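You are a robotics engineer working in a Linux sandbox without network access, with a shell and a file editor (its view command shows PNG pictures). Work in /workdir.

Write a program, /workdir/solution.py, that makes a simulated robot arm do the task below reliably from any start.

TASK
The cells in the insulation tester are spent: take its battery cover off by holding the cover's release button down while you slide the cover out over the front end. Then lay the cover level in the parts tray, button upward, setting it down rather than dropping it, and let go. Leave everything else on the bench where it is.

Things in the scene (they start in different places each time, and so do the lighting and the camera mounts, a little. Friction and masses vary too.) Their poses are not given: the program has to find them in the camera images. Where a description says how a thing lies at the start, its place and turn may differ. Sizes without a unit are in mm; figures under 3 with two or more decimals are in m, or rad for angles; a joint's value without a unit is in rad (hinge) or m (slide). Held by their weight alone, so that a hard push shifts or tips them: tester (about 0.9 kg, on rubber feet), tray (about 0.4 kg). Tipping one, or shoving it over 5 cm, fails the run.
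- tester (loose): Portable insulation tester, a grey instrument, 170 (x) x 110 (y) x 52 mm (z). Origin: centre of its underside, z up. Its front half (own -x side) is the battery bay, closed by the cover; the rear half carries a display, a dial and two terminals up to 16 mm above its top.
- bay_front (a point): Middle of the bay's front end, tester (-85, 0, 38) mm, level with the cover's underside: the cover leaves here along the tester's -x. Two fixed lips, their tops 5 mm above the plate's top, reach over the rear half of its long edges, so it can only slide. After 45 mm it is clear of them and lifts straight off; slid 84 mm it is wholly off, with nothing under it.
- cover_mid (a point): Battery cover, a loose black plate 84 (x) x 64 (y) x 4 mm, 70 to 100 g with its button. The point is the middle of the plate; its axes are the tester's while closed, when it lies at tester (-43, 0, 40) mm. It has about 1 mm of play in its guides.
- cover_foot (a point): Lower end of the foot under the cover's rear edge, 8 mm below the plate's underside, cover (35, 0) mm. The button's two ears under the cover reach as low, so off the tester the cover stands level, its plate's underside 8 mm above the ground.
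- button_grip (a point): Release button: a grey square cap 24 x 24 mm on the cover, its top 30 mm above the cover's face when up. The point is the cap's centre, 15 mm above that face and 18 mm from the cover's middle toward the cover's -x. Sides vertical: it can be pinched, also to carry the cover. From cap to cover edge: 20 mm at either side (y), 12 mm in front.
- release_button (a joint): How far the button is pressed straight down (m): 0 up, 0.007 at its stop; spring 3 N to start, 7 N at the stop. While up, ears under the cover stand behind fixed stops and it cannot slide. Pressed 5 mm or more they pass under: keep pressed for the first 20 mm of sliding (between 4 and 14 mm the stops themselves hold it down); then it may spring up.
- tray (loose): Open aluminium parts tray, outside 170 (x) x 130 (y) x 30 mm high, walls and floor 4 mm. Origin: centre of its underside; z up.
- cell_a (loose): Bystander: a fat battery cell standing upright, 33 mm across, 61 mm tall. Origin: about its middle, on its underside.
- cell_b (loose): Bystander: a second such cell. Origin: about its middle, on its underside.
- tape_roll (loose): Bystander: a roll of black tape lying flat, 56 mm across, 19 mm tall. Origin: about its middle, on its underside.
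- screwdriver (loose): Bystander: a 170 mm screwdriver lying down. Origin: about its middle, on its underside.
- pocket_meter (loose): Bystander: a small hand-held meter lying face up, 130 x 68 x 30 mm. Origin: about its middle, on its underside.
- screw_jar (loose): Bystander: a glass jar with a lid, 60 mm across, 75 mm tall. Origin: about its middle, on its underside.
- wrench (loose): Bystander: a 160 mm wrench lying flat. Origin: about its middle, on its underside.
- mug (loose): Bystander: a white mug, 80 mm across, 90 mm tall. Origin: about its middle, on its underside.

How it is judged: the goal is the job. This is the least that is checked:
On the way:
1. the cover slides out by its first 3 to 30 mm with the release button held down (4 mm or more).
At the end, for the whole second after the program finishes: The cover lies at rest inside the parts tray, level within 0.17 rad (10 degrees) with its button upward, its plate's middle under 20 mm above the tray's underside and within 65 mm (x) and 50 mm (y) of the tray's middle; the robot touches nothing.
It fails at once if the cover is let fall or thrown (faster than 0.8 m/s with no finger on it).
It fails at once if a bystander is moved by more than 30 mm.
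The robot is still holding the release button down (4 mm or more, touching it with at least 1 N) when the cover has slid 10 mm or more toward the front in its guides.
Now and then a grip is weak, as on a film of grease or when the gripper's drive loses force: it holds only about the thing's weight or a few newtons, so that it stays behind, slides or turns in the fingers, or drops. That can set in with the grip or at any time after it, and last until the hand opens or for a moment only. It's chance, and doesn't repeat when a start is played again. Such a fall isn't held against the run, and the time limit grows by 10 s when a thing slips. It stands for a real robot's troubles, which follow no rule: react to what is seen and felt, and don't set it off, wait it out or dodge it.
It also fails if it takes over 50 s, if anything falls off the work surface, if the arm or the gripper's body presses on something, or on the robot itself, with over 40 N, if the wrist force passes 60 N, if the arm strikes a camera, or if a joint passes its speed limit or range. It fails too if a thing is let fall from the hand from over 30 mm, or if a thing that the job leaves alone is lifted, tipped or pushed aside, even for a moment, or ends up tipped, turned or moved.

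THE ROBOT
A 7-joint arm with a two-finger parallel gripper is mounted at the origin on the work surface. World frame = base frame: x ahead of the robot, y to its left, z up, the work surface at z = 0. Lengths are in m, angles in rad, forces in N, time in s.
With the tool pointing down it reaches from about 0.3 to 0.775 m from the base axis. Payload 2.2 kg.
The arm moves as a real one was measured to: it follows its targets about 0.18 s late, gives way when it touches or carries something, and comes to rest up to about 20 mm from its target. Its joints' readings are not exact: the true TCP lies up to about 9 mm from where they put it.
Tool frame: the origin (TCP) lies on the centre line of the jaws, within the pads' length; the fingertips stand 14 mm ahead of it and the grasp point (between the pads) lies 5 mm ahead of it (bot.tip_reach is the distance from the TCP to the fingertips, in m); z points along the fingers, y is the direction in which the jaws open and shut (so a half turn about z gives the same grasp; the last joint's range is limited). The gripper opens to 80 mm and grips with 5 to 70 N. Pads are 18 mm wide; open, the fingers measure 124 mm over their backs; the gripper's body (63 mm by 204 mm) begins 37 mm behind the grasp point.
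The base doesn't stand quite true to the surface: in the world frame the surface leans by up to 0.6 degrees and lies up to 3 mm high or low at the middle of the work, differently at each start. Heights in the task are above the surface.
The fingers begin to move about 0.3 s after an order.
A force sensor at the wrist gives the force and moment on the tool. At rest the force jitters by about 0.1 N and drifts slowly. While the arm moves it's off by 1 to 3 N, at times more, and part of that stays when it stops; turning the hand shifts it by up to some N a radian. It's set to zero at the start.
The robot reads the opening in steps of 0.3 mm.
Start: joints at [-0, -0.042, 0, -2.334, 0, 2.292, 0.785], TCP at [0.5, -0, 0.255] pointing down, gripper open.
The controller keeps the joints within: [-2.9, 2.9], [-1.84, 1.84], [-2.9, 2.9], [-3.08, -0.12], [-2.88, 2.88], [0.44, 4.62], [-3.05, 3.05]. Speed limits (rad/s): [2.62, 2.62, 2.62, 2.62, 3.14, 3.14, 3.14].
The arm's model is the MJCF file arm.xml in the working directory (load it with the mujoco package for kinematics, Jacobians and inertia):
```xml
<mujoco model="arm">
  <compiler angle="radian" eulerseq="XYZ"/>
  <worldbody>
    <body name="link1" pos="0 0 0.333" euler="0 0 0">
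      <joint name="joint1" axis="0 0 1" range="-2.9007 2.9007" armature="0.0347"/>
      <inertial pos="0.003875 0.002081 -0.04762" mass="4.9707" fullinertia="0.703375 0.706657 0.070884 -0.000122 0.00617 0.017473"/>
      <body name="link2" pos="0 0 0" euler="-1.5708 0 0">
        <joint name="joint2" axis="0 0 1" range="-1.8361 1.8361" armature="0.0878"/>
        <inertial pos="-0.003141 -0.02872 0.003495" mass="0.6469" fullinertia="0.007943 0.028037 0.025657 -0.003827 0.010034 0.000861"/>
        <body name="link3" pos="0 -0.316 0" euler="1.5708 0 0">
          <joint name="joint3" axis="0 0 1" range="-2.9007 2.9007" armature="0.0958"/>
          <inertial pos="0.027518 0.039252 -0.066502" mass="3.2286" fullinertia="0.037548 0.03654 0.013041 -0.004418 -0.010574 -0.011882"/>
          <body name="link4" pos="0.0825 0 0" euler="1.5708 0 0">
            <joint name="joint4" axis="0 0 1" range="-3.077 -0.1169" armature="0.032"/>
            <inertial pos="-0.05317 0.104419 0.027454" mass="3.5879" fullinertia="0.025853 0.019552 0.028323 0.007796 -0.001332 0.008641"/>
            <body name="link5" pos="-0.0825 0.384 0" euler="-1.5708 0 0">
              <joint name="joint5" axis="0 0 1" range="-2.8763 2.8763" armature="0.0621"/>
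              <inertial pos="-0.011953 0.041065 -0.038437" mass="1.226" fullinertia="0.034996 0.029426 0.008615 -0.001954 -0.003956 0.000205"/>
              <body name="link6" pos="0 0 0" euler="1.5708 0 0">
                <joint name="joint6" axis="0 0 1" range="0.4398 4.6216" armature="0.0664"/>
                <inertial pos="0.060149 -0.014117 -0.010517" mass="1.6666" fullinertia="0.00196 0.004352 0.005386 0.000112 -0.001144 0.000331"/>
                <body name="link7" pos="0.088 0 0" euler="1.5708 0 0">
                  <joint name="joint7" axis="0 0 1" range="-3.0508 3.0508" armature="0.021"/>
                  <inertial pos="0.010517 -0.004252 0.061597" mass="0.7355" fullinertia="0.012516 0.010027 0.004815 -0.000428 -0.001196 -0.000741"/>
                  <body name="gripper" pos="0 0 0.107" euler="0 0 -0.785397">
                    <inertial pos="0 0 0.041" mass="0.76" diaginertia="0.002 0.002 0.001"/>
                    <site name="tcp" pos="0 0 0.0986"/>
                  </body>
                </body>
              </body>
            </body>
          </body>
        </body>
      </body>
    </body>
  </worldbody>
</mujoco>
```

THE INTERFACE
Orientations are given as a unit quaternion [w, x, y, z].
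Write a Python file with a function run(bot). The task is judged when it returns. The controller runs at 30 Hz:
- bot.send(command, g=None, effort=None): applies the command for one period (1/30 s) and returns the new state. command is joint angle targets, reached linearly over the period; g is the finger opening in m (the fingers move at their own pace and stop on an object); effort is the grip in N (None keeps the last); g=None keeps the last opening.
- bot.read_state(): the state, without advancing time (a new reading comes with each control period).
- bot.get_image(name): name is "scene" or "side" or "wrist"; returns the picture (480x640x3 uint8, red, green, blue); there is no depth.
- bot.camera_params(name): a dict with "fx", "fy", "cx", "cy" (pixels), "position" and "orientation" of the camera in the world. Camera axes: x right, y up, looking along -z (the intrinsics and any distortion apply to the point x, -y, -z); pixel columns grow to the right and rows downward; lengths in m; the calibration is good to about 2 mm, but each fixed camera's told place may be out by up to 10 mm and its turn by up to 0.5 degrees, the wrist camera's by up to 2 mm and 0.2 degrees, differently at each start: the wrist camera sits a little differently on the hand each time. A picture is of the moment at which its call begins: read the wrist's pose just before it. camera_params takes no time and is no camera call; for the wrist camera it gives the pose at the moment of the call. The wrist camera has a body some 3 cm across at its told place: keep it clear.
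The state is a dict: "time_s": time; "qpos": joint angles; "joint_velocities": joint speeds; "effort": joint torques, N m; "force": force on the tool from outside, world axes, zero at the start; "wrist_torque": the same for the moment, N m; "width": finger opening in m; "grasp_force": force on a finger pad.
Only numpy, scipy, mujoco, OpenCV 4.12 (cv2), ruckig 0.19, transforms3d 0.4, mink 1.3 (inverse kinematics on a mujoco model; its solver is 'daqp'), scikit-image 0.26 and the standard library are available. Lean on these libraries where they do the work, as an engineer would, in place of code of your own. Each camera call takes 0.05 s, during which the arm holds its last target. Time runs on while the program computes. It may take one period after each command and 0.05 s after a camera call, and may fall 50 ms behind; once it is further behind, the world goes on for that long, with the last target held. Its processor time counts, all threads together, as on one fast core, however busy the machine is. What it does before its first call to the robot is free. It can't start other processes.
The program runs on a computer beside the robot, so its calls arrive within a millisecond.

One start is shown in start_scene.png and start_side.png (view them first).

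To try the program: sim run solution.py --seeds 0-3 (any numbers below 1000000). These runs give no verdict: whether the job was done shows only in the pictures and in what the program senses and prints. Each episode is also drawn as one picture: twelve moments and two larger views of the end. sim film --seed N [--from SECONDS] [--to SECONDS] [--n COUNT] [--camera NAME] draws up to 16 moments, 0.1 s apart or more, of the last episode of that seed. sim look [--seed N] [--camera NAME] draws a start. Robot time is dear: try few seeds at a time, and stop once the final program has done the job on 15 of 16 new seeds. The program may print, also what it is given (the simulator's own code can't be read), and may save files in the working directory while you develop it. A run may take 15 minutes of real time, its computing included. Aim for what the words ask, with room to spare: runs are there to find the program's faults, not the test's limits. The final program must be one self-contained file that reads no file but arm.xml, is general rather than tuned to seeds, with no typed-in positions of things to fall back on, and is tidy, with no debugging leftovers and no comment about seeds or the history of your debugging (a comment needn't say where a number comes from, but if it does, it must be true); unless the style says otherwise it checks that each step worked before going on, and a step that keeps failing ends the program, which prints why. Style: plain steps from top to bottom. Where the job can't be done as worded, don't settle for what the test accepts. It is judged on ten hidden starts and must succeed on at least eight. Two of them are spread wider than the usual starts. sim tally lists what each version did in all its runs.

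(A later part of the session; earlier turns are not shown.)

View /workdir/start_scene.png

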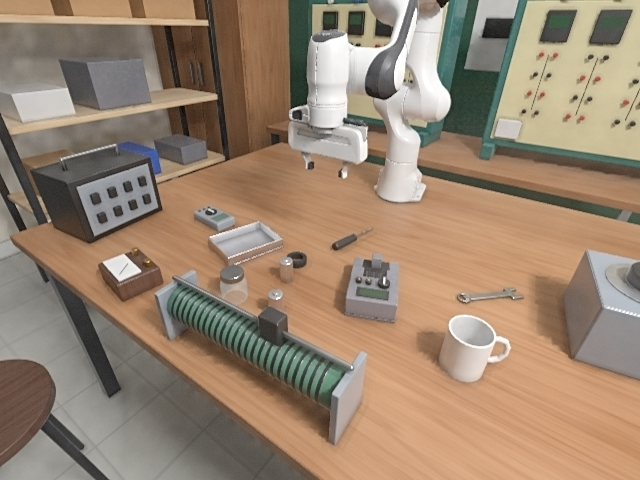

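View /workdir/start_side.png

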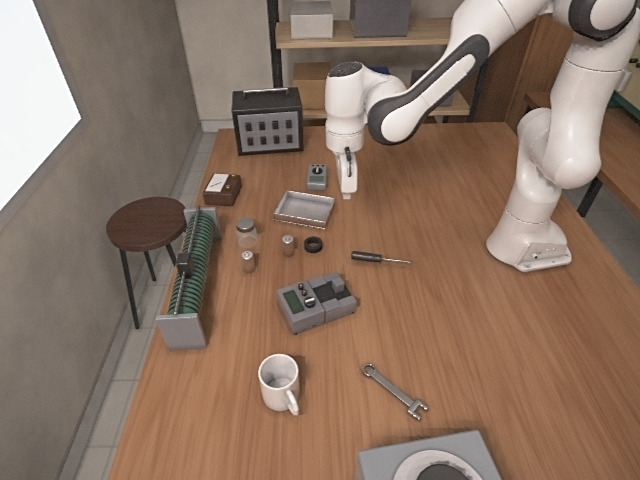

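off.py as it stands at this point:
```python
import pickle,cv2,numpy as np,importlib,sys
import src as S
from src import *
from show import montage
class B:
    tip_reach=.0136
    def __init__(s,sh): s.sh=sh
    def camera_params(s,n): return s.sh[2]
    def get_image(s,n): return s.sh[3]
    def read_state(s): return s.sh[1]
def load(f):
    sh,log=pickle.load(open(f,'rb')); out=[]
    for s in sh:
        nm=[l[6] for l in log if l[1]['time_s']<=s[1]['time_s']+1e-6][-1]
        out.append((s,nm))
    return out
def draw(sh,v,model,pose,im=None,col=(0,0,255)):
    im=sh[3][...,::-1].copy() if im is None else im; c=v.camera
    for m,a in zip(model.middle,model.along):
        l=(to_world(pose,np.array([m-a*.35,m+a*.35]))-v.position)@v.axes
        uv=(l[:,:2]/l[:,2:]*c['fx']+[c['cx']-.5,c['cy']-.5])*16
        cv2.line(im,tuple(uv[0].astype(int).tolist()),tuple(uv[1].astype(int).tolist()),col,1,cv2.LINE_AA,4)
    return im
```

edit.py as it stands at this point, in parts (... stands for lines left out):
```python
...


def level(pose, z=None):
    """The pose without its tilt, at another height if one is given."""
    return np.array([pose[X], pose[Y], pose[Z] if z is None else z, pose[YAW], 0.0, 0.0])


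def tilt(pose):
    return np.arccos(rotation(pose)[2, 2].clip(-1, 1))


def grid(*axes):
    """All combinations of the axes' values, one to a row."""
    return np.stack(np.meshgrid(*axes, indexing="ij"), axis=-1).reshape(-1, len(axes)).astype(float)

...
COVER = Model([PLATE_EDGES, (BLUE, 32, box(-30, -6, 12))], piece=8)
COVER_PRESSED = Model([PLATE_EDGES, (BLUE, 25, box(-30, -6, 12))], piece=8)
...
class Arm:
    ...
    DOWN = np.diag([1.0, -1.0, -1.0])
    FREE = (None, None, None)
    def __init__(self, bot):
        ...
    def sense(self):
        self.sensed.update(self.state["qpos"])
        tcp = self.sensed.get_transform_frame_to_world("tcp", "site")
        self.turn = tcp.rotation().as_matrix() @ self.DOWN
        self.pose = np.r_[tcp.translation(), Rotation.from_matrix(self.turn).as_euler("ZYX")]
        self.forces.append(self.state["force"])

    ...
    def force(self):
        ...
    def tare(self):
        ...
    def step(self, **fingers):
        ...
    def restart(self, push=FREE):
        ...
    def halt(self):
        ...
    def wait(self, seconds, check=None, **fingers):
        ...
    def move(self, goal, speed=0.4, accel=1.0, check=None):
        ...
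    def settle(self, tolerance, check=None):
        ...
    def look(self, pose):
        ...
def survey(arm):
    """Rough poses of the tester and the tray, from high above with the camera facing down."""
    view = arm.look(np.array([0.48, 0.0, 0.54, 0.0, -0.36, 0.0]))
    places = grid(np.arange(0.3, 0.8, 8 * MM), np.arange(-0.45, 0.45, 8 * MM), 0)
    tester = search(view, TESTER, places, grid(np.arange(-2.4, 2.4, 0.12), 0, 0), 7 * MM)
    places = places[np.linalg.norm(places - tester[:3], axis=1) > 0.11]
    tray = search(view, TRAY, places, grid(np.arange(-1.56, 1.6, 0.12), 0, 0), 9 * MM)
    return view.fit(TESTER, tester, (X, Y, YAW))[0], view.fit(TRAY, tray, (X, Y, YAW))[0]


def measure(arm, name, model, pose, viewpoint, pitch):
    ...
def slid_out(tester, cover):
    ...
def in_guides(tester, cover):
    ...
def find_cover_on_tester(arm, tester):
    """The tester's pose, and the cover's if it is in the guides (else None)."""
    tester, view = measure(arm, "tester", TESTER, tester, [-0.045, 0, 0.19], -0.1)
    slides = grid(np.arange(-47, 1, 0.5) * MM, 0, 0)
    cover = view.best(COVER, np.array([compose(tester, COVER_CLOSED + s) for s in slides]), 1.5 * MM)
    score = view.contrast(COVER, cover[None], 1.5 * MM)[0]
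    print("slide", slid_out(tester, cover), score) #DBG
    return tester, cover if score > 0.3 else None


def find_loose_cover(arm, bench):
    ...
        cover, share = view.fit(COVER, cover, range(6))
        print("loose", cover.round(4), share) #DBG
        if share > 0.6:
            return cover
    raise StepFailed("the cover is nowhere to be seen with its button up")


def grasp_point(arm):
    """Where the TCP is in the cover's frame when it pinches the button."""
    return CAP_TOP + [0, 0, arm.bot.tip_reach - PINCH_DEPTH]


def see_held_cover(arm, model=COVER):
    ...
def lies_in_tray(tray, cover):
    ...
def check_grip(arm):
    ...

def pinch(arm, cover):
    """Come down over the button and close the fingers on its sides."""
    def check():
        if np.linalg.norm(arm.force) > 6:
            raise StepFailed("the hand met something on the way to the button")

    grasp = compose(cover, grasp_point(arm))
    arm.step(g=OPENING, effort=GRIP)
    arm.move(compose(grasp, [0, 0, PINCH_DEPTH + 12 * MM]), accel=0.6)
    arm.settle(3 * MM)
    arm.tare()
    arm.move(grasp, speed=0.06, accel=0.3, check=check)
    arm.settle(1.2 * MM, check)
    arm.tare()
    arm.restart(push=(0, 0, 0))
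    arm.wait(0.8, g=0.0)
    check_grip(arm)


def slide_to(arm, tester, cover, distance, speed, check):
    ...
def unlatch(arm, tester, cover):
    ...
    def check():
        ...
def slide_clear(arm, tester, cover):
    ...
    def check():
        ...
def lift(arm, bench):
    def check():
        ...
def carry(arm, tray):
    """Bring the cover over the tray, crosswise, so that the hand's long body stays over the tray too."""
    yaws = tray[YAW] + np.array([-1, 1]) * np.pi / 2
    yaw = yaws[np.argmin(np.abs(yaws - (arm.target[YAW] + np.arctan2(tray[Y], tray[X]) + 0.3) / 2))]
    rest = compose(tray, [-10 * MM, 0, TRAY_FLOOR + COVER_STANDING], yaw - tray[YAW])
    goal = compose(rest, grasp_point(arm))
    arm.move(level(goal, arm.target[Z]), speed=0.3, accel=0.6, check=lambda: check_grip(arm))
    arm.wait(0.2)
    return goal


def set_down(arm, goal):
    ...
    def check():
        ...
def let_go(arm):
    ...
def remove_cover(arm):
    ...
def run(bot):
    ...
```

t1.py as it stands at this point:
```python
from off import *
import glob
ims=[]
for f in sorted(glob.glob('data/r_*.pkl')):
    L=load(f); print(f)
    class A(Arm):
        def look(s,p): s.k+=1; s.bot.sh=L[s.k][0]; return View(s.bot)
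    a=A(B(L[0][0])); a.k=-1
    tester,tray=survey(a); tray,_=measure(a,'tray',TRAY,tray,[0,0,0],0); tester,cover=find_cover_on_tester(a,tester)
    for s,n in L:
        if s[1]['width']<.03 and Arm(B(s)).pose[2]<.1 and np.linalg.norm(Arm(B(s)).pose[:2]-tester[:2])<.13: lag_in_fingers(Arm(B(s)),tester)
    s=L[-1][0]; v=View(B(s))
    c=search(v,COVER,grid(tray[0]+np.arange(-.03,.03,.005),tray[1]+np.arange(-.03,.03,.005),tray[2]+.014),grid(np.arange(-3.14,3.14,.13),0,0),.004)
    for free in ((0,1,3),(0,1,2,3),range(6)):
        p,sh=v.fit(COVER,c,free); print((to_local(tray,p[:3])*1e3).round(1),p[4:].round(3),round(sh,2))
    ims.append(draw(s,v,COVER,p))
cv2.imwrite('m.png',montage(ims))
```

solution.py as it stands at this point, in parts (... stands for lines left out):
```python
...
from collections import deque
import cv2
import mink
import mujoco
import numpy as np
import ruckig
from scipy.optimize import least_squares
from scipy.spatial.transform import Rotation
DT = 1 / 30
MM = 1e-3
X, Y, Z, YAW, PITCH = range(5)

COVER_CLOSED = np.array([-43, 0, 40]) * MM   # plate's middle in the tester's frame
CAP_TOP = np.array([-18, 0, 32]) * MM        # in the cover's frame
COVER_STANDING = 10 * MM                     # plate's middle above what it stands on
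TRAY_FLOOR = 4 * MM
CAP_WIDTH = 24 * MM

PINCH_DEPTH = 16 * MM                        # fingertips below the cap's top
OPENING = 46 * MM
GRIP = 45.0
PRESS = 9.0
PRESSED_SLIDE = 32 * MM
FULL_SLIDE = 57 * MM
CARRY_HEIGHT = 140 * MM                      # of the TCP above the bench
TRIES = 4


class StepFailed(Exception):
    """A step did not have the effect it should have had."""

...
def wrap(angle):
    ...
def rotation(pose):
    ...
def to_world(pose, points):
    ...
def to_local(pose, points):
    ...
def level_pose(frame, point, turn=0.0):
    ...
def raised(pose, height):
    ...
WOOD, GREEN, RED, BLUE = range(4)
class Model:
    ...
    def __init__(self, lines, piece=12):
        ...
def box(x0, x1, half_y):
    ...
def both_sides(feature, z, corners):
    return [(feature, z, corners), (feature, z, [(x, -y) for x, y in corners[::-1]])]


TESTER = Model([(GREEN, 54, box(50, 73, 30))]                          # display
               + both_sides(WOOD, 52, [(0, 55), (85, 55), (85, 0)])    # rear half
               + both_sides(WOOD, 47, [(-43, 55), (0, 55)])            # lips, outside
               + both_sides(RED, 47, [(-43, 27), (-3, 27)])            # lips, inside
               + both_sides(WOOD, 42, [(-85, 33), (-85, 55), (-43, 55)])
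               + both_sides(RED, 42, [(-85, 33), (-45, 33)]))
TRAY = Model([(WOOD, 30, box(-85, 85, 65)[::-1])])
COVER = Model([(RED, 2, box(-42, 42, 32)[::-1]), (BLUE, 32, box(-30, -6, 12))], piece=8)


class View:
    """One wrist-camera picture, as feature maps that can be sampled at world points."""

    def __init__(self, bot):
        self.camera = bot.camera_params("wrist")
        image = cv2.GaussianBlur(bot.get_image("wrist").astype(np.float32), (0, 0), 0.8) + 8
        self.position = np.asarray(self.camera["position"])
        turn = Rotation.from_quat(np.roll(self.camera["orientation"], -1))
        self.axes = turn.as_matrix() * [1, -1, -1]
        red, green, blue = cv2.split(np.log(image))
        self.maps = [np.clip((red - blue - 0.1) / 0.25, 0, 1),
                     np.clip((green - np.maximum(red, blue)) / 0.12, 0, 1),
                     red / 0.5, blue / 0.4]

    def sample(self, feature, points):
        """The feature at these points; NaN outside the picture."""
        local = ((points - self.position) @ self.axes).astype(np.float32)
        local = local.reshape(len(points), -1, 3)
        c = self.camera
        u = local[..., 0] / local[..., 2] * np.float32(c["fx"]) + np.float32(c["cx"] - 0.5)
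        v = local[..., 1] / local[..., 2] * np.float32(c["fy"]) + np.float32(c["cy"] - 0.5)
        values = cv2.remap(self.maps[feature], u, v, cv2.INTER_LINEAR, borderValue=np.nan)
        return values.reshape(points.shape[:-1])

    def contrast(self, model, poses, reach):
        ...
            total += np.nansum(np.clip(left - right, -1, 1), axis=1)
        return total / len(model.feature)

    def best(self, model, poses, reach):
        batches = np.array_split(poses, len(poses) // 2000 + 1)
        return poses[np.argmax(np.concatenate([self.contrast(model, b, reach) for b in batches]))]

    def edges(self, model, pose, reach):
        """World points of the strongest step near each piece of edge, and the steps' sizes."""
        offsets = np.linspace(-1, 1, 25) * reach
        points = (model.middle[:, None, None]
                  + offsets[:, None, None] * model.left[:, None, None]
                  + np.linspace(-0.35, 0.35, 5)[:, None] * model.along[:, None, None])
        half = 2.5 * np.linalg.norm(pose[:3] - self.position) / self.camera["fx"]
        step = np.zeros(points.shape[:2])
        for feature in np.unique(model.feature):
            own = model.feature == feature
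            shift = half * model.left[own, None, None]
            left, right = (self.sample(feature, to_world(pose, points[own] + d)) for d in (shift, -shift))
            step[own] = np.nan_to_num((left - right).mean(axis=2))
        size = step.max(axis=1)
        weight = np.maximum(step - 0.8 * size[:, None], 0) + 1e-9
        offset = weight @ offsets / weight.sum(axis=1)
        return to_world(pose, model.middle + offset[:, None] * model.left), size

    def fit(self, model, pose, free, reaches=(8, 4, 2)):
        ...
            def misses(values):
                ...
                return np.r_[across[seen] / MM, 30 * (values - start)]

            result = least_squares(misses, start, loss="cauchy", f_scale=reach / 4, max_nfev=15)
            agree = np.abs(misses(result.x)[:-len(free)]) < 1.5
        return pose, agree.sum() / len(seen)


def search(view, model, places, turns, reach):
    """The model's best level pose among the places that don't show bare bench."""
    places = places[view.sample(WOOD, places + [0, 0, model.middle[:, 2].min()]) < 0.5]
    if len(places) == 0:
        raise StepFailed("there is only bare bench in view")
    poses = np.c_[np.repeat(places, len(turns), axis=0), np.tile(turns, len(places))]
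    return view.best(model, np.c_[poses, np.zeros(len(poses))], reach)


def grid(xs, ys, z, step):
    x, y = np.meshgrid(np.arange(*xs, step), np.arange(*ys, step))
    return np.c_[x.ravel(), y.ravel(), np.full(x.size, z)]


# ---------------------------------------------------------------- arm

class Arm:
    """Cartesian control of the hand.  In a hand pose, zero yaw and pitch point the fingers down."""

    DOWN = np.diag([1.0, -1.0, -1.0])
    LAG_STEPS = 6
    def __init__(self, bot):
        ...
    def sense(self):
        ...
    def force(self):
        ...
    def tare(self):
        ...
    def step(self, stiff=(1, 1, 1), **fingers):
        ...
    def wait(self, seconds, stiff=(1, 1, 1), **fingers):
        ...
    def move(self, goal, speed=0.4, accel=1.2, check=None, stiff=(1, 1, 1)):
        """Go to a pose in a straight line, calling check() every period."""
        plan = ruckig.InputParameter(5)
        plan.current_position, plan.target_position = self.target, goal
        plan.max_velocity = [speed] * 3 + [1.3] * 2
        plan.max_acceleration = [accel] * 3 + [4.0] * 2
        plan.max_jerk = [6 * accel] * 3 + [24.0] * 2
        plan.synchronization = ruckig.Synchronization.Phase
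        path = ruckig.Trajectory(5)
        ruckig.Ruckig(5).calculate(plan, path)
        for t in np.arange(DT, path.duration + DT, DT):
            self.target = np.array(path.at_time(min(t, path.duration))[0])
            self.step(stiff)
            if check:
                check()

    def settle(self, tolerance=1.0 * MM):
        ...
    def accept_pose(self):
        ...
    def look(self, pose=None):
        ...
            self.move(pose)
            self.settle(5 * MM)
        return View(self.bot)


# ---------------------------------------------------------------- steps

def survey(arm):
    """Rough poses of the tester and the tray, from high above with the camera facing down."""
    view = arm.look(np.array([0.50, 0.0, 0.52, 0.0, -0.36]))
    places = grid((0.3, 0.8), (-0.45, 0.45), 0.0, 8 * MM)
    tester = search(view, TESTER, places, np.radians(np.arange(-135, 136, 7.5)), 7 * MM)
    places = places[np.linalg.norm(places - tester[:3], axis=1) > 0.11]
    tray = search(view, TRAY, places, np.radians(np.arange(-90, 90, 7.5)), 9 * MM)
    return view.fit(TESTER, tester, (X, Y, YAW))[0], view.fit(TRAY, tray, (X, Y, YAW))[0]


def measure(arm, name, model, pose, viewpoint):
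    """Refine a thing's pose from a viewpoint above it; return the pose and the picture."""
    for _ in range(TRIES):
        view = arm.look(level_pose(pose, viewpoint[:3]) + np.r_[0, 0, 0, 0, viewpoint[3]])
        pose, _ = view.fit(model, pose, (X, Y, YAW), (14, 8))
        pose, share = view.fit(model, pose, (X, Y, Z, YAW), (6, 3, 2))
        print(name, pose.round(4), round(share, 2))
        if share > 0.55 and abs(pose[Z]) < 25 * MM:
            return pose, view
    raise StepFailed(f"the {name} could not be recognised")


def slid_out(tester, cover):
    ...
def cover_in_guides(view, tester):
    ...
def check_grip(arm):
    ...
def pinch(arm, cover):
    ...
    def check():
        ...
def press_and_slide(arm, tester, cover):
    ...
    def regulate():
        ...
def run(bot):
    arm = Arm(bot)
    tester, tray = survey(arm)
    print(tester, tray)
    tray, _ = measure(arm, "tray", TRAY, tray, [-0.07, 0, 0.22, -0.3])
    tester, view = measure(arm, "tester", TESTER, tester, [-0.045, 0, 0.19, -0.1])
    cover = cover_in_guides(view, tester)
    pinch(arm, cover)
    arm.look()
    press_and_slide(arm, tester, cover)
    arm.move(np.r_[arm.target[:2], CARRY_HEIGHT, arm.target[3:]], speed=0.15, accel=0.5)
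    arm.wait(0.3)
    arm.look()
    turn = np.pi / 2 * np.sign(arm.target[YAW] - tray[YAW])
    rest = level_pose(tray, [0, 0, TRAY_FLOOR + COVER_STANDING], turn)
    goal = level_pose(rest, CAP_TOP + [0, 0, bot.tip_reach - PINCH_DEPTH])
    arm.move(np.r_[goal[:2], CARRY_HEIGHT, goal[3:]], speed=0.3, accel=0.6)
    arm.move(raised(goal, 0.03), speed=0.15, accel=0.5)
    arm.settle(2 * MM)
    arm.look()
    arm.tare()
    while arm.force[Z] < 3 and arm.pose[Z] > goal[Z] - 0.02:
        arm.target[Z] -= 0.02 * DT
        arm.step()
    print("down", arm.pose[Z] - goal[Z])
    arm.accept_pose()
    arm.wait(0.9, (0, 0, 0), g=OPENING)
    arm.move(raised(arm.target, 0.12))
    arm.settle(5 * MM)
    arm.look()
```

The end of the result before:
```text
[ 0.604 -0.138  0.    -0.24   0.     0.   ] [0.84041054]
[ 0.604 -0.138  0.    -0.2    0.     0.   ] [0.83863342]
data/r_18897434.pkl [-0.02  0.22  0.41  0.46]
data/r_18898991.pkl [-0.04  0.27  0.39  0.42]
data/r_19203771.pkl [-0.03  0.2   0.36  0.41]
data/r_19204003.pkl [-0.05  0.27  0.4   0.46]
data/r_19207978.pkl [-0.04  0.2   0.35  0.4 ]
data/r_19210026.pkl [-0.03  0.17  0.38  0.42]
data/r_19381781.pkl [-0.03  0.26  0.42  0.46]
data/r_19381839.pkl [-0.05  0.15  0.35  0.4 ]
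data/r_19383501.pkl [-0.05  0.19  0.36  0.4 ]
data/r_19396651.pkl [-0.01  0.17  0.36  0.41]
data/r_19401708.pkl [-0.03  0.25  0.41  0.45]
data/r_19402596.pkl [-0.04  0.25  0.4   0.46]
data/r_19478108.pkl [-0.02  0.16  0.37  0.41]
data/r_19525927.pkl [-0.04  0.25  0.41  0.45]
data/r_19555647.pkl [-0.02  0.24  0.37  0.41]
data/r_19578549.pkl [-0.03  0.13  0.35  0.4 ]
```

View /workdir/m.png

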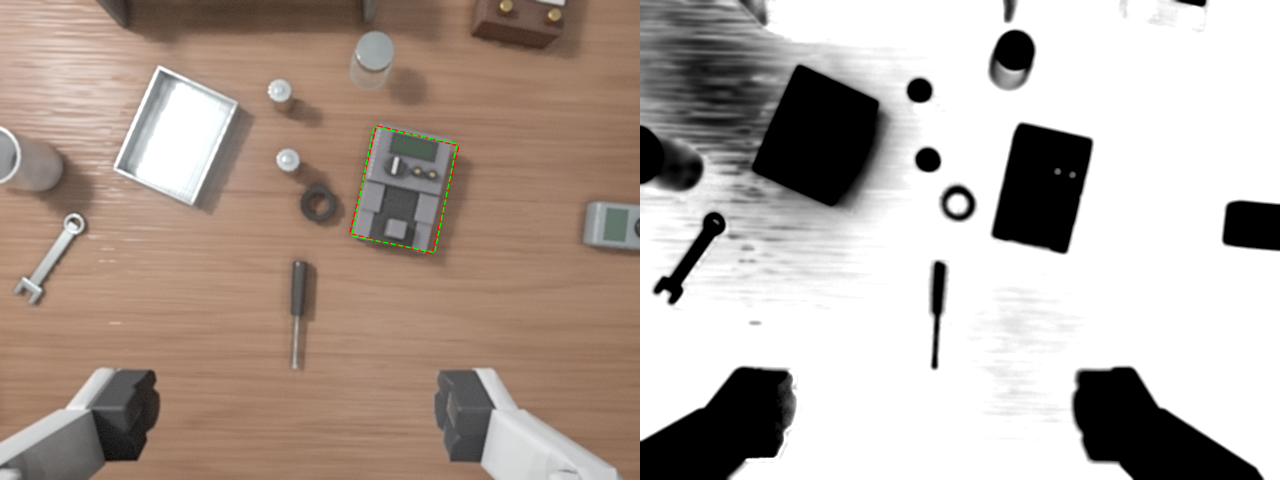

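```bash
cd /workdir; python - <<'E'
exec(open('ed.py').read())
cut("        wood = np.clip","\n    def sample",'''        warmth = np.log(red / blue)
        wood = np.clip(warmth / 0.18, 0, 2)
        self.maps = [wood,
                     np.clip(np.log(green / np.maximum(red, blue)) / 0.12, 0, 1),
                     np.maximum(red / (0.35 * exposure), 4 * wood - 4),
                     blue / (0.3 * exposure)]
''')
rep("< 0.5]\n    if len(places)","< 1]\n    if len(places)")
rep("TRAY = Model([(WOOD, 30, box(-85, 85, 65)[::-1])])","TRAY = Model([(WOOD, 30, box(-85, 85, 65)[::-1]), (GREY, 30, box(-85, 85, 65))], piece=20)")
cut("COVER = Model","\n\nclass View",'''PLATE = Model([(LIGHT, 2, box(-41.5, 41.5, 31.5)[::-1])], piece=14)
CAP = Model([(GREY, 32, box(-30, -6, 12))], piece=8)
PLATE_FACE = np.r_[grid([12, 34], [-20, 0, 20], 2), grid([-30, -10], [-25, 25], 2)] * MM
''')
cut("    def best(","    def edges(",'''    def cover_likeness(self, poses, reach):
        """For each pose, how much (up to 1) the picture shows a black plate with a light cap there."""
        black = np.clip(3.3 - self.sample(LIGHT, to_world(poses, PLATE_FACE)), 0, 1)
        edges = self.contrast(PLATE, poses, reach) + self.contrast(CAP, poses, reach)
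        return edges / 2 * np.nan_to_num(black).mean(axis=1)

''')
cut("def search(","# ---------------------------------------------------------------- arm",'''def ranked(poses, score):
    """The poses, best first, and the best score."""
    scores = np.concatenate([score(batch) for batch in np.array_split(poses, len(poses) // 2000 + 1)])
    return poses[np.argsort(-scores)], scores.max()


def search(view, model, places, yaws, reach):
    """The model's best level pose among the places that don't show bare bench."""
    places = places[view.sample(WOOD, places + [0, 0, 40 * MM]) < 1]
    if len(places) == 0:
        raise StepFailed("there is only bare bench in view")
    return ranked(combine(places, grid(yaws, 0, 0)), lambda p: view.contrast(model, p, reach))[0][0]


def evolve(views, poses, spread, lowest):
    """Improve guesses of the cover's pose by ever smaller random changes; return the best and its score."""
    random = np.random.default_rng(0)
    for scale in np.geomspace(1, 0.1, 16):
        parents = poses[:40]
        children = np.repeat(parents, 30, axis=0)
        children += scale * spread * random.normal(size=children.shape)
        bottom = to_world(children, COVER_UNDERSIDE)[..., Z].min(axis=1)
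        children[:, Z] += np.maximum(lowest - bottom, 0)
        reach = (1 + 3 * scale) * MM
        poses, score = ranked(np.r_[parents, children],
                              lambda p: np.mean([v.cover_likeness(p, reach) for v in views], axis=0))
    return poses[0], score


''')
rep("TRAY_FLOOR = 4 * MM","COVER_UNDERSIDE = np.array([[-42, -32, -2], [-42, 32, -2], [42, -32, -2], [42, 32, -2],\n                            [35, 0, -10], [-18, 0, -10]]) * MM\nTRAY_FLOOR = 4 * MM")
rep("grid(np.arange(-2.4, 2.4, 0.12), 0, 0)","TESTER_YAWS")
rep("grid(np.arange(-1.56, 1.6, 0.12), 0, 0)","TRAY_YAWS")
rep("def survey(arm):","TESTER_YAWS = np.arange(-2.0, 2.05, 0.1)\nTRAY_YAWS = np.arange(-1.5, 1.65, 0.1)\nALL_YAWS = np.arange(-np.pi, np.pi, 0.13)\n\n\ndef survey(arm):")
rep("    return view.fit(TESTER, tester, (X, Y, YAW))[0], view.fit(TRAY, tray, (X, Y, YAW))[0]","    print('survey', tester.round(3), tray.round(3), view.contrast(TESTER, tester[None], 7 * MM), view.contrast(TRAY, tray[None], 9 * MM)) #DBG\n    return tester, tray")
rep("def measure(arm, name, model, pose,","def measure(arm, name, model, yaws, pose,")
rep("        pose, _ = view.fit(model, pose, (X, Y, YAW), (14, 8))\n        pose, share = view.fit(model, pose, (X, Y, Z, YAW), (6, 3, 2))",
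"""        span = np.arange(-48, 49, 4) * MM
        pose = search(view, model, grid(pose[X] + span, pose[Y] + span, 0), yaws, 6 * MM)
        pose, share = view.fit(model, pose, (X, Y, Z, YAW))""")
rep('"tester", TESTER, tester','"tester", TESTER, TESTER_YAWS, tester'); rep('"tray", TRAY, tray','"tray", TRAY, TRAY_YAWS, tray')
cut("    cover = view.best(COVER, np.array","def grasp_point",'''    covers, score = ranked(np.array([compose(tester, COVER_CLOSED + s) for s in slides]),
                           lambda p: view.cover_likeness(p, 2 * MM))
    print("slide", slid_out(tester, covers[0]), score) #DBG
    return tester, covers[0] if score > 0.25 else None


def lies_in_tray(view, tray):
    """Whether the picture shows the cover standing on the tray's floor, button up."""
    places = to_world(tray, grid(np.arange(-51, 52, 3), np.arange(-30, 31, 3), 0) * MM
                      + [0, 0, TRAY_FLOOR + COVER_STANDING])
    covers, _ = ranked(combine(black_places(view, places), grid(ALL_YAWS, 0, 0)),
                       lambda p: view.cover_likeness(p, 3 * MM))
    cover, score = evolve([view], covers, np.array([2 * MM, 2 * MM, 0, 0.05, 0, 0]), tray[Z])
    corners = to_local(tray, to_world(cover, COVER_UNDERSIDE))
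    print("in tray", (to_local(tray, cover[:3]) * 1e3).round(1), round(score, 2)) #DBG
    return score > 0.45 and (np.abs(corners[:, :2]) < np.array([84, 64]) * MM).all()


def black_places(view, places):
    """The places where the picture is black: the darkest tenth of them at the least."""
    light = np.nan_to_num(view.sample(LIGHT, places), nan=9)
    return places[light <= max(2.8, np.sort(light)[50])]


def find_loose_cover(arm, view, near):
    """The cover's pose, level or leaning, wherever it has come to lie near a place on the bench."""
    span = np.arange(-0.2, 0.2, 6 * MM)
    places = black_places(view, grid(near[X] + span, near[Y] + span, near[Z] + np.array([15, 45]) * MM))
    leans = [(0, 0), (0.45, 0), (-0.45, 0), (0, 0.45), (0, -0.45)]
    turns = np.array([(yaw, *lean) for yaw in ALL_YAWS[::2] for lean in leans])
    covers, _ = ranked(combine(places, turns), lambda p: view.cover_likeness(p, 5 * MM))
    spread = np.array([3 * MM, 3 * MM, 6 * MM, 0.08, 0.12, 0.12])
    cover, score = evolve([view], covers, spread, near[Z] - 3 * MM)
    print("loose", cover.round(4), score, len(places)) #DBG
    if score > 0.3:
        close = arm.look(compose(level(cover), [-0.05, 0, 0.14], pitch=np.clip(cover[PITCH], -0.4, 0.2) - 0.2))
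        cover, score = evolve([view, close], cover[None].repeat(40, axis=0), spread, near[Z] - 3 * MM)
        print("loose", cover.round(4), score) #DBG
    if score < 0.3:
        raise StepFailed("the cover is nowhere to be seen with its button up")
    return cover


''')
rep("view = look_down(arm, near, 0.17)","view = arm.look(compose(near, [-0.05, 0, 0.26], pitch=-0.3))")
save()
E
cat > t3.py <<'E'
from off import *
import glob,time
ims=[]
for f in sorted(glob.glob('data/r_*.pkl')):
    L=load(f); print(f)
    class A(Arm):
        def look(s,p): s.k=min(s.k+1,len(L)-1); s.bot.sh=L[s.k][0]; return View(s.bot)
    a=A(B(L[0][0])); a.k=-1
    tester,tray=survey(a); tray,_=measure(a,'tray',TRAY,TRAY_YAWS,tray,[0,0,0],0)
    if '19478108' in f: continue
    print('  empty:',end='');lies_in_tray(View(B(L[1][0])),tray)
    tester,cover=find_cover_on_tester(a,tester)
    lies_in_tray(View(B(L[-1][0])),tray)
    k={'19525927':(6,5),'19578549':(6,5),'19555647':(6,5)}.get(f[7:15])
    if k:
        t=time.process_time(); a.k=k[1]-1; s=L[k[0]][0]; v=View(B(s)); near=np.r_[v.position[:2],(tray[2]+tester[2])/2,0,0,0]
        try: c=find_loose_cover(a,v,near); print(time.process_time()-t)
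        except StepFailed as e: print(e); continue
        ims+=[draw(L[i][0],View(B(L[i][0])),CAP,c,draw(L[i][0],View(B(L[i][0])),PLATE,c)) for i in k]
        if '19525927' in f:
            v=View(B(L[5][0])); print('no cover',ranked(np.array([compose(tester,COVER_CLOSED+s) for s in grid(np.arange(-47,1,.5)*MM,0,0)]),lambda p:v.cover_likeness(p,.002))[1])
cv2.imwrite('m.png',montage(ims,2))
E
python t3.py
```

View /workdir/m.png

```text
data/r_18897434.pkl
survey [ 0.54   0.142  0.    -0.4    0.     0.   ] [ 0.644 -0.098  0.     0.1    0.     0.   ] [0.99563931] [0.98743394]
tray [ 0.6395 -0.1031  0.0077  0.1556  0.      0.    ] 1.0
  empty:in tray [-43.4  31.7  14. ] 0.1
tester [ 0.53    0.1422  0.0087 -0.4135  0.      0.    ] 1.0
slide -0.0005000000000000282 0.6825728178024292
in tray [ 2.9  0.5 14. ] 0.84
data/r_18898991.pkl
survey [ 0.54 -0.13  0.    0.3   0.    0.  ] [ 0.548  0.326  0.    -0.1    0.     0.   ] [0.9691149] [0.89725103]
tray [ 0.5266  0.3266  0.0054 -0.0939  0.      0.    ] 1.0
  empty:in tray [44.8 34.1 14. ] 0.14
tester [ 0.5365 -0.1398  0.0061  0.3294  0.      0.    ] 0.97
slide -0.0005000000000000143 0.6321846723556519
in tray [ 3.  -0.8 14. ] 0.67
data/r_19203771.pkl
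survey [ 0.62   0.174  0.    -0.4    0.     0.   ] [ 0.596 -0.138  0.    -0.2    0.     0.   ] [0.9726302] [0.93125657]
tray [ 0.5902 -0.1407  0.0076 -0.2878  0.      0.    ] 1.0
  empty:in tray [-54.   22.7  14. ] 0.16
tester [ 0.6087  0.1707  0.0066 -0.3615  0.      0.    ] 1.0
slide -0.0004999999999999866 0.6210839033126831
in tray [-5.5 -4.4 14. ] 0.81
data/r_19204003.pkl
survey [ 0.7   0.15  0.   -0.4   0.    0.  ] [ 0.66 -0.13  0.   -0.4   0.    0.  ] [0.93281422] [0.95267398]
tray [ 0.6564 -0.1221  0.0045 -0.3844  0.      0.    ] 1.0
  empty:in tray [-53.5  23.8  14. ] 0.18
tester [ 0.6867  0.1547  0.006  -0.3561  0.      0.    ] 0.97
slide -0.0004999999999999866 0.6969337781270345
in tray [-5.8 -4.3 14. ] 0.8
data/r_19207978.pkl
survey [ 0.548 -0.114  0.     0.     0.     0.   ] [ 0.628  0.158  0.    -0.3    0.     0.   ] [0.98574693] [0.81980327]
tray [ 0.6093  0.1565  0.0049 -0.2956  0.      0.    ] 1.0
  empty:in tray [-54.   24.4  14. ] 0.24
tester [ 0.5438 -0.1225  0.0036  0.0373  0.      0.    ] 0.97
slide -0.0004999999999999449 0.7705615117134245
in tray [-5.3 -8.2 14. ] 0.72
data/r_19210026.pkl
survey [ 0.676 -0.242  0.    -0.2    0.     0.   ] [ 0.644  0.334  0.    -0.4    0.     0.   ] [0.90114006] [0.84380467]
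tray [ 0.6287  0.3316  0.0068 -0.3859  0.      0.    ] 1.0
  empty:in tray [ 37.1 -18.7  14. ] 0.04
tester [ 0.6738 -0.2498  0.0022 -0.2     0.      0.    ] 1.0
slide -0.000500000000000049 0.6917360663414002
in tray [-5.6 -6.6 14. ] 0.79
data/r_19381781.pkl
survey [ 0.58   0.278  0.    -0.1    0.     0.   ] [ 0.612 -0.202  0.    -0.1    0.     0.   ] [0.87714665] [0.94221858]
tray [ 0.6107 -0.2089  0.0092 -0.1643  0.      0.    ] 1.0
  empty:in tray [-54.1  23.8  14. ] 0.16
tester [ 0.57    0.2693  0.0096 -0.1252  0.      0.    ] 0.97
slide -0.0005000000000000282 0.6835796160790106
in tray [-5.4 -4.3 14. ] 0.83
data/r_19381839.pkl
survey [ 0.58 -0.21  0.   -0.2   0.    0.  ] [0.676 0.262 0.    0.2   0.    0.   ] [0.83876062] [0.83266459]
tray [0.6598 0.2577 0.0104 0.2345 0.     0.    ] 0.95
  empty:in tray [-43.2  34.2  14. ] 0.12
tester [ 0.5821 -0.2193  0.0063 -0.2464  0.      0.    ] 1.0
slide -0.0005000000000000074 0.7406382083892822
in tray [-7.4  2.  14. ] 0.84
data/r_19383501.pkl
survey [0.644 0.294 0.    0.2   0.    0.   ] [ 0.644 -0.298  0.    -0.1    0.     0.   ] [0.85849017] [0.98806456]
tray [ 0.6446 -0.3052  0.0073 -0.1351  0.      0.    ] 1.0
  empty:in tray [-53.1  23.6  14. ] 0.21
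tester [0.6293 0.2876 0.0071 0.2025 0.     0.    ] 0.97
slide -0.0004999999999999588 0.7284861167271932
in tray [-7.4 -5.7 14. ] 0.9
data/r_19396651.pkl
survey [ 0.692 -0.098  0.     0.2    0.     0.   ] [0.724 0.078 0.    0.4   0.    0.   ] [0.97649528] [0.78321014]
tray [0.7129 0.0758 0.0058 0.3073 0.     0.    ] 1.0
  empty:in tray [-55.5  27.6  14. ] 0.08
tester [ 0.6861 -0.1021  0.006   0.1954  0.      0.    ] 1.0
slide -0.0005000000000000351 0.6970867156982422
in tray [-8.2  1.9 14. ] 0.75
data/r_19401708.pkl
survey [ 0.668  0.238  0.    -0.3    0.     0.   ] [ 0.62  -0.282  0.     0.3    0.     0.   ] [0.9807853] [0.895848]
tray [ 0.6127 -0.2931  0.0042  0.245   0.      0.    ] 1.0
  empty:in tray [53.5 23.1 14. ] 0.19
tester [ 0.6524  0.2352  0.0064 -0.3065  0.      0.    ] 0.97
slide -0.0004999999999999935 0.7349393685658773
in tray [-6.6 -0.2 14. ] 0.91
data/r_19402596.pkl
survey [ 0.5    0.286  0.    -0.4    0.     0.   ] [ 0.556 -0.21   0.    -0.4    0.     0.   ] [0.88763627] [0.97734267]
tray [ 0.551  -0.2166  0.003  -0.3243  0.      0.    ] 1.0
  empty:in tray [-56.  22.  14.] 0.12
tester [ 4.826e-01  2.852e-01  4.000e-04 -4.031e-01  0.000e+00  0.000e+00] 0.97
slide -0.0004999999999999866 0.6612756888071696
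in tray [-5.7 -4.1 14. ] 0.86
data/r_19478108.pkl
survey [ 0.604 -0.13   0.    -0.2    0.     0.   ] [ 0.692  0.214  0.    -0.5    0.     0.   ] [0.98340311] [0.72274855]
tray [ 0.6771  0.2095  0.0061 -0.4268  0.      0.    ] 1.0
data/r_19525927.pkl
survey [ 0.548 -0.114  0.    -0.3    0.     0.   ] [ 0.62  0.31  0.   -0.3   0.    0.  ] [0.99734069] [0.96102783]
tray [ 0.6017  0.3116  0.0069 -0.3299  0.      0.    ] 1.0
  empty:in tray [-49.8  29.2  14. ] 0.11
tester [ 0.548  -0.1193  0.008  -0.2835  0.      0.    ] 0.99
slide -2.0816681711721685e-17 0.6645697288974077
in tray [-51. -30.  14.] 0.0
loose [ 0.4411 -0.0915  0.0588 -0.216  -0.2203  0.0949] 0.6605762243270874 1425
loose [ 0.4397 -0.0919  0.0484 -0.2076 -0.196   0.0553] 0.5910855233669281
2.3961871630000005
no cover 0.23739066123962402
data/r_19555647.pkl
survey [ 0.668  0.19   0.    -0.4    0.     0.   ] [ 0.62  -0.138  0.    -0.1    0.     0.   ] [0.92451744] [0.89843924]
tray [ 0.6118 -0.1435  0.0041 -0.1492  0.      0.    ] 1.0
  empty:in tray [ 54.  -21.5  14. ] 0.1
tester [ 0.6584  0.1876  0.0063 -0.3936  0.      0.    ] 0.97
slide -0.0004999999999999657 0.5825170755386353
in tray [ 56.9 -30.6  14. ] 0.08
loose [ 0.5818  0.0802  0.0326 -1.3212  0.0301  0.0311] 0.778899435684005 937
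loose [ 0.5808  0.0781  0.0349 -1.3684  0.0465  0.0252] 0.38964868926834445
1.7566253250000017
data/r_19578549.pkl
survey [ 0.524 -0.266  0.     0.3    0.     0.   ] [0.588 0.286 0.    0.1   0.    0.   ] [0.8331312] [0.78825981]
tray [0.5683 0.2849 0.0057 0.151  0.     0.    ] 0.98
  empty:in tray [ 44.  -31.7  14. ] 0.09
tester [ 0.5264 -0.2709  0.0071  0.257   0.      0.    ] 0.97
slide -0.0004999999999999796 0.6436167160669963
in tray [-4.8 -5.5 14. ] 0.81
loose [ 0.4419 -0.0881  0.0306  0.1831  0.0057 -0.0139] 0.9038720528284709 829
loose [ 0.4399 -0.092   0.021   0.1827 -0.0025 -0.0376] 0.6640910658535968
1.5862664090000038
```

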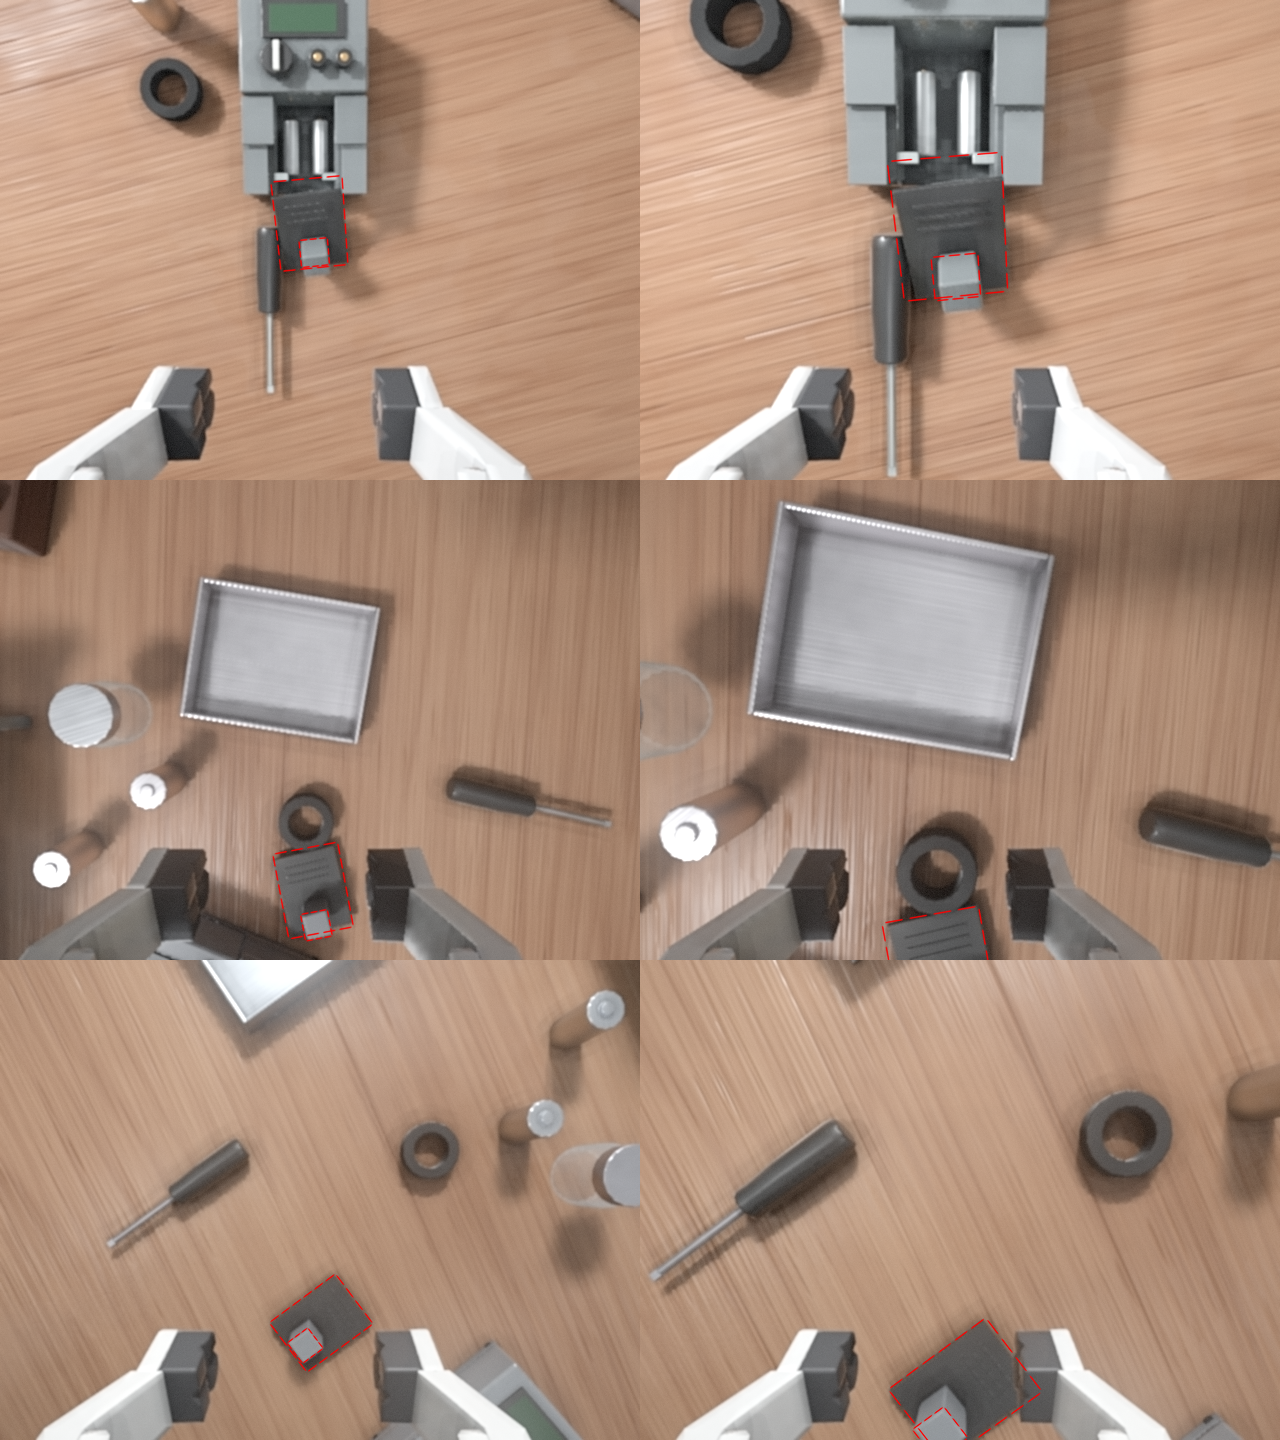

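```bash
cd /workdir; python - <<'E'
exec(open('ed.py').read())
rep("CAP = Model([(GREY, 32, box(-30, -6, 12))], piece=8)","CAP = Model([(GREY, 32, box(-30, -6, 12))], piece=8)\nCAP_FOOT = Model([(GREY, 2, box(-30, -6, 12))], piece=12)")
rep("        edges = self.contrast(PLATE, poses, reach) + self.contrast(CAP, poses, reach)\n        return edges / 2 *",
"        plate, cap, foot = (self.contrast(model, poses, reach) for model in (PLATE, CAP, CAP_FOOT))\n        return (0.45 * plate + 0.4 * cap + 0.25 * foot) *")
rep("how much (up to 1)","how much (0 to about 1)")
rep("np.geomspace(1, 0.1, 16)","np.geomspace(1, 0.06, 16)")
rep("score > 0.25 else","score > 0.38 else")
rep("CARRY_HEIGHT = 140","CARRY_HEIGHT = 150")
cut("    spread = np.array([3 * MM","def grasp_point",'''    spread = np.array([4 * MM, 4 * MM, 8 * MM, 0.08, 0.18, 0.12])
    cover, score = evolve([view], covers, spread, near[Z] - 3 * MM)
    print("loose", cover.round(4), score, len(places)) #DBG
    if score > 0.3:
        below = level(cover, near[Z])
        pair = [arm.look(compose(below, [-0.07, side, 0.16], pitch=-0.35)) for side in (-0.045, 0.045)]
        guesses = cover + grid([-8 * MM, 0, 8 * MM], 0, np.arange(-30, 31, 10) * MM, 0,
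                               np.arange(-0.6, 0.61, 0.2), [-0.2, 0, 0.2])
        covers, _ = ranked(guesses, lambda p: sum(v.cover_likeness(p, 4 * MM) for v in pair))
        cover, score = evolve(pair, covers, spread, near[Z] - 3 * MM)
        print("loose", cover.round(4), score) #DBG
    if score < 0.3:
        raise StepFailed("the cover is nowhere to be seen with its button up")
    return cover


''')
rep("    grasp = compose(cover, grasp_point(arm))\n","    grasp = compose(cover, grasp_point(arm))\n    grasp[PITCH:] = np.clip(grasp[PITCH:], [-0.6, -0.15], [0.25, 0.15])   # keeps hand and camera off the bench\n")
rep('''def tilt(pose):
    return np.arccos(rotation(pose)[2, 2].clip(-1, 1))
''','''def wrist_turn(pose):
    """About how far from the middle of its range the last joint is at this hand pose."""
    return wrap(pose[YAW] - np.arctan2(pose[Y], pose[X]) - np.pi / 4)


def unwound(pose):
    """The hand pose with the yaw, of those a whole turn apart, that the last joint can reach."""
    return np.r_[pose[:3], np.arctan2(pose[Y], pose[X]) + np.pi / 4 + wrist_turn(pose), pose[PITCH:]]
''')
rep('self.pose = np.r_[tcp.translation(), Rotation.from_matrix(self.turn).as_euler("ZYX")]','self.pose = unwound(np.r_[tcp.translation(), Rotation.from_matrix(self.turn).as_euler("ZYX")])')
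rep("= self.target, goal","= self.target, unwound(goal)")
cut("    yaws = tray[YAW]","    arm.move(level(goal, arm.target[Z])",'''    outward = np.sign(tray[:2] @ rotation(tray)[:2, X])
    shift = -outward * np.clip(np.hypot(tray[X], tray[Y]) - 0.70, 10 * MM, 30 * MM)   # spares the arm's reach
    rests = [compose(tray, [shift, 0, TRAY_FLOOR + COVER_STANDING], yaw) for yaw in (-np.pi / 2, np.pi / 2)]
    goals = [unwound(compose(rest, grasp_point(arm))) for rest in rests]
    goal = min(goals, key=lambda g: (abs(wrist_turn(g)) > 2.5, abs(g[YAW] - arm.target[YAW])))
''')
save()
E
sed -i "s/m\['t0'\]+.45/m['t0']+.2/" injA.py
cat > mk.sh <<'E'
mk(){ (cat src.py wrap.py injA.py; echo "WHERE='$1'; DELAY=$2") > $3; }
E
. ./mk.sh; mk lift 0.05 devA.py; mk carry 0.7 devB.py; sim run devA.py --seeds 12-13; sim run devB.py --seeds 15-16
```

```text
seed 12: ran (36.88 s, 4.57 s of it while the program computed)
  peaks (forces smoothed over 0.04 s; joint_speed as a share of its limit): {'wrist_N': 11.24, 'joint_speed': 0.61}
  printed:
    survey [ 0.548 -0.114  0.    -0.3    0.     0.   ] [ 0.62  0.31  0.   -0.3   0.    0.  ] [0.99734069] [0.96102783]
    tray [ 0.6017  0.3115  0.0068 -0.3298  0.      0.    ] 1.0
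    tester [ 0.5473 -0.1191  0.0078 -0.2845  0.      0.    ] 1.0
    slide -0.0005000000000000282 0.6899570424272344
    pressed 10.7 0.0073 [-2.1  0.6  9.5]
    out 12.7 0.0305 0.0305 20 [2.8 0.2 8.8]
    unlatched 0.008
    out 14.0 0.0583 0.0583 24 [ 0.2 -0.1 -0.3]
    14.8 s: the button is not between the fingers; letting go to look again
    in tray [-51. -30.  14.] 0.0
    loose [ 0.4345 -0.0919  0.0386 -0.1834 -0.1729  0.004 ] 0.6670403607686362 1331
    loose [ 0.4272 -0.091   0.0242 -0.1369 -0.4211  0.0305] 0.37805703153212866
    down 32.3 -0.0035
    in tray [-4.3 -0.5 14. ] 0.87
    Done: the cover lies level in the tray.
    data/r_19828116.pkl
seed 13: ran (38.27 s, 4.65 s of it while the program computed)
  peaks (forces smoothed over 0.04 s; joint_speed as a share of its limit): {'wrist_N': 11.52, 'joint_speed': 0.6}
  printed:
    survey [ 0.604 -0.13   0.    -0.2    0.     0.   ] [ 0.692  0.214  0.    -0.5    0.     0.   ] [0.98340311] [0.72274855]
    tray [ 0.6706  0.2149  0.0064 -0.42    0.      0.    ] 1.0
    tester [ 0.5996 -0.1345  0.0063 -0.2193  0.      0.    ] 1.0
    slide -0.0005000000000000282 0.6610037601987521
    pressed 11.0 0.0073 [-1.6  0.5  8.3]
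    out 12.9 0.0305 0.0305 17 [ 3.2 -0.   9. ]
    unlatched 0.0076
    out 14.3 0.0584 0.0594 25 [ 0.   0.1 -0.3]
    15.0 s: the button is not between the fingers; letting go to look again
    in tray [-51. -30.  14.] 0.0
    loose [ 0.4948 -0.1121  0.0452 -0.2489 -0.5436  0.0377] 0.648384615580241 1314
    loose [ 0.4937 -0.1099  0.0224 -0.1588 -0.4175 -0.0063] 0.4505191434919834
    down 33.7 -0.0059
    in tray [-2.6  2.3 14. ] 0.87
    Done: the cover lies level in the tray.
    data/r_19828941.pkl
seed 12 drawn, picture: /workdir/pics/film_20_12.png
seed 13 drawn, picture: /workdir/pics/film_20_13.png
2 run
seed 15: stopped at 50.00 s: out of time (50.0 s, 7.72 s of it while the program computed)
  peaks (forces smoothed over 0.04 s; joint_speed as a share of its limit): {'wrist_N': 12.59, 'joint_speed': 0.63}
  printed:
    survey [ 0.668  0.19   0.    -0.4    0.     0.   ] [ 0.62  -0.138  0.    -0.1    0.     0.   ] [0.92451744] [0.89843924]
    tray [ 0.6118 -0.1437  0.0038 -0.1494  0.      0.    ] 1.0
    tester [ 0.6584  0.1875  0.0064 -0.3939  0.      0.    ] 0.97
    slide -0.0004999999999999796 0.616502167781194
    pressed 11.5 0.0074 [-0.9 -0.9  8.6]
    out 13.3 0.0305 0.0295 18 [ 2.6 -0.2  8.9]
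    unlatched 0.0077
    out 14.6 0.0567 0.0567 24 [0.3 0.  0.3]
    17.2 s: the button is not between the fingers; letting go to look again
    in tray [52.  24.5 14. ] 0.08
    loose [ 0.6298  0.1654  0.0372 -0.3715 -0.0014  0.4778] 0.5776955665151278 1025
    loose [ 0.6323  0.1582  0.056  -0.2414  0.2831  0.2826] 0.31578307552893425
    29.3 s: the button is not between the fingers; letting go to look again
    in tray [46.  26.7 14. ] 0.06
    loose [ 0.6258  0.1761  0.0927  1.1753 -0.0531  0.5097] 0.6115056578725342 1223
    loose [0.628  0.1701 0.0782 1.1863 0.0208 0.6325] 0.43778182288340584
    41.7 s: the button is not between the fingers; letting go to look again
    in tray [25.2 38.6 14. ] 0.07
    loose [ 0.628   0.1947  0.0651 -0.2755  0.49    0.1604] 0.44896432047555396 1113
    data/r_19890843.pkl
seed 16: ran (37.47 s, 3.52 s of it while the program computed)
  peaks (forces smoothed over 0.04 s; joint_speed as a share of its limit): {'wrist_N': 11.37, 'joint_speed': 0.64}
  printed:
    survey [ 0.644 -0.178  0.    -0.1    0.     0.   ] [0.692 0.158 0.    0.2   0.    0.   ] [0.94965933] [0.73670786]
    tray [0.6737 0.1566 0.0093 0.2586 0.     0.    ] 1.0
    tester [ 0.6401 -0.1812  0.0104 -0.1501  0.      0.    ] 1.0
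    slide -0.0005000000000000351 0.690057302514712
    pressed 10.0 0.0073 [-1.8  0.9  8.7]
    out 12.1 0.0305 0.0305 18 [ 3.4 -0.1  9. ]
    unlatched 0.0079
    out 13.4 0.0579 0.0579 24 [ 0.  -0.5  0.2]
    15.9 s: the button is not between the fingers; letting go to look again
    in tray [-51.   36.4  14. ] 0.07
    loose [ 5.7710e-01  3.0600e-02  3.6300e-02 -1.8832e+00 -2.8980e-01 -8.0000e-04] 0.797121358069479 981
    loose [ 0.5783  0.0279  0.026  -1.9016 -0.3025  0.0106] 0.43024331599210697
    down 32.7 0.003
    in tray [-5.4  2.9 14. ] 0.85
    Done: the cover lies level in the tray.
    data/r_19869523.pkl
seed 15 drawn, picture: /workdir/pics/film_22_15.png
seed 16 drawn, picture: /workdir/pics/film_22_16.png
2 run
```

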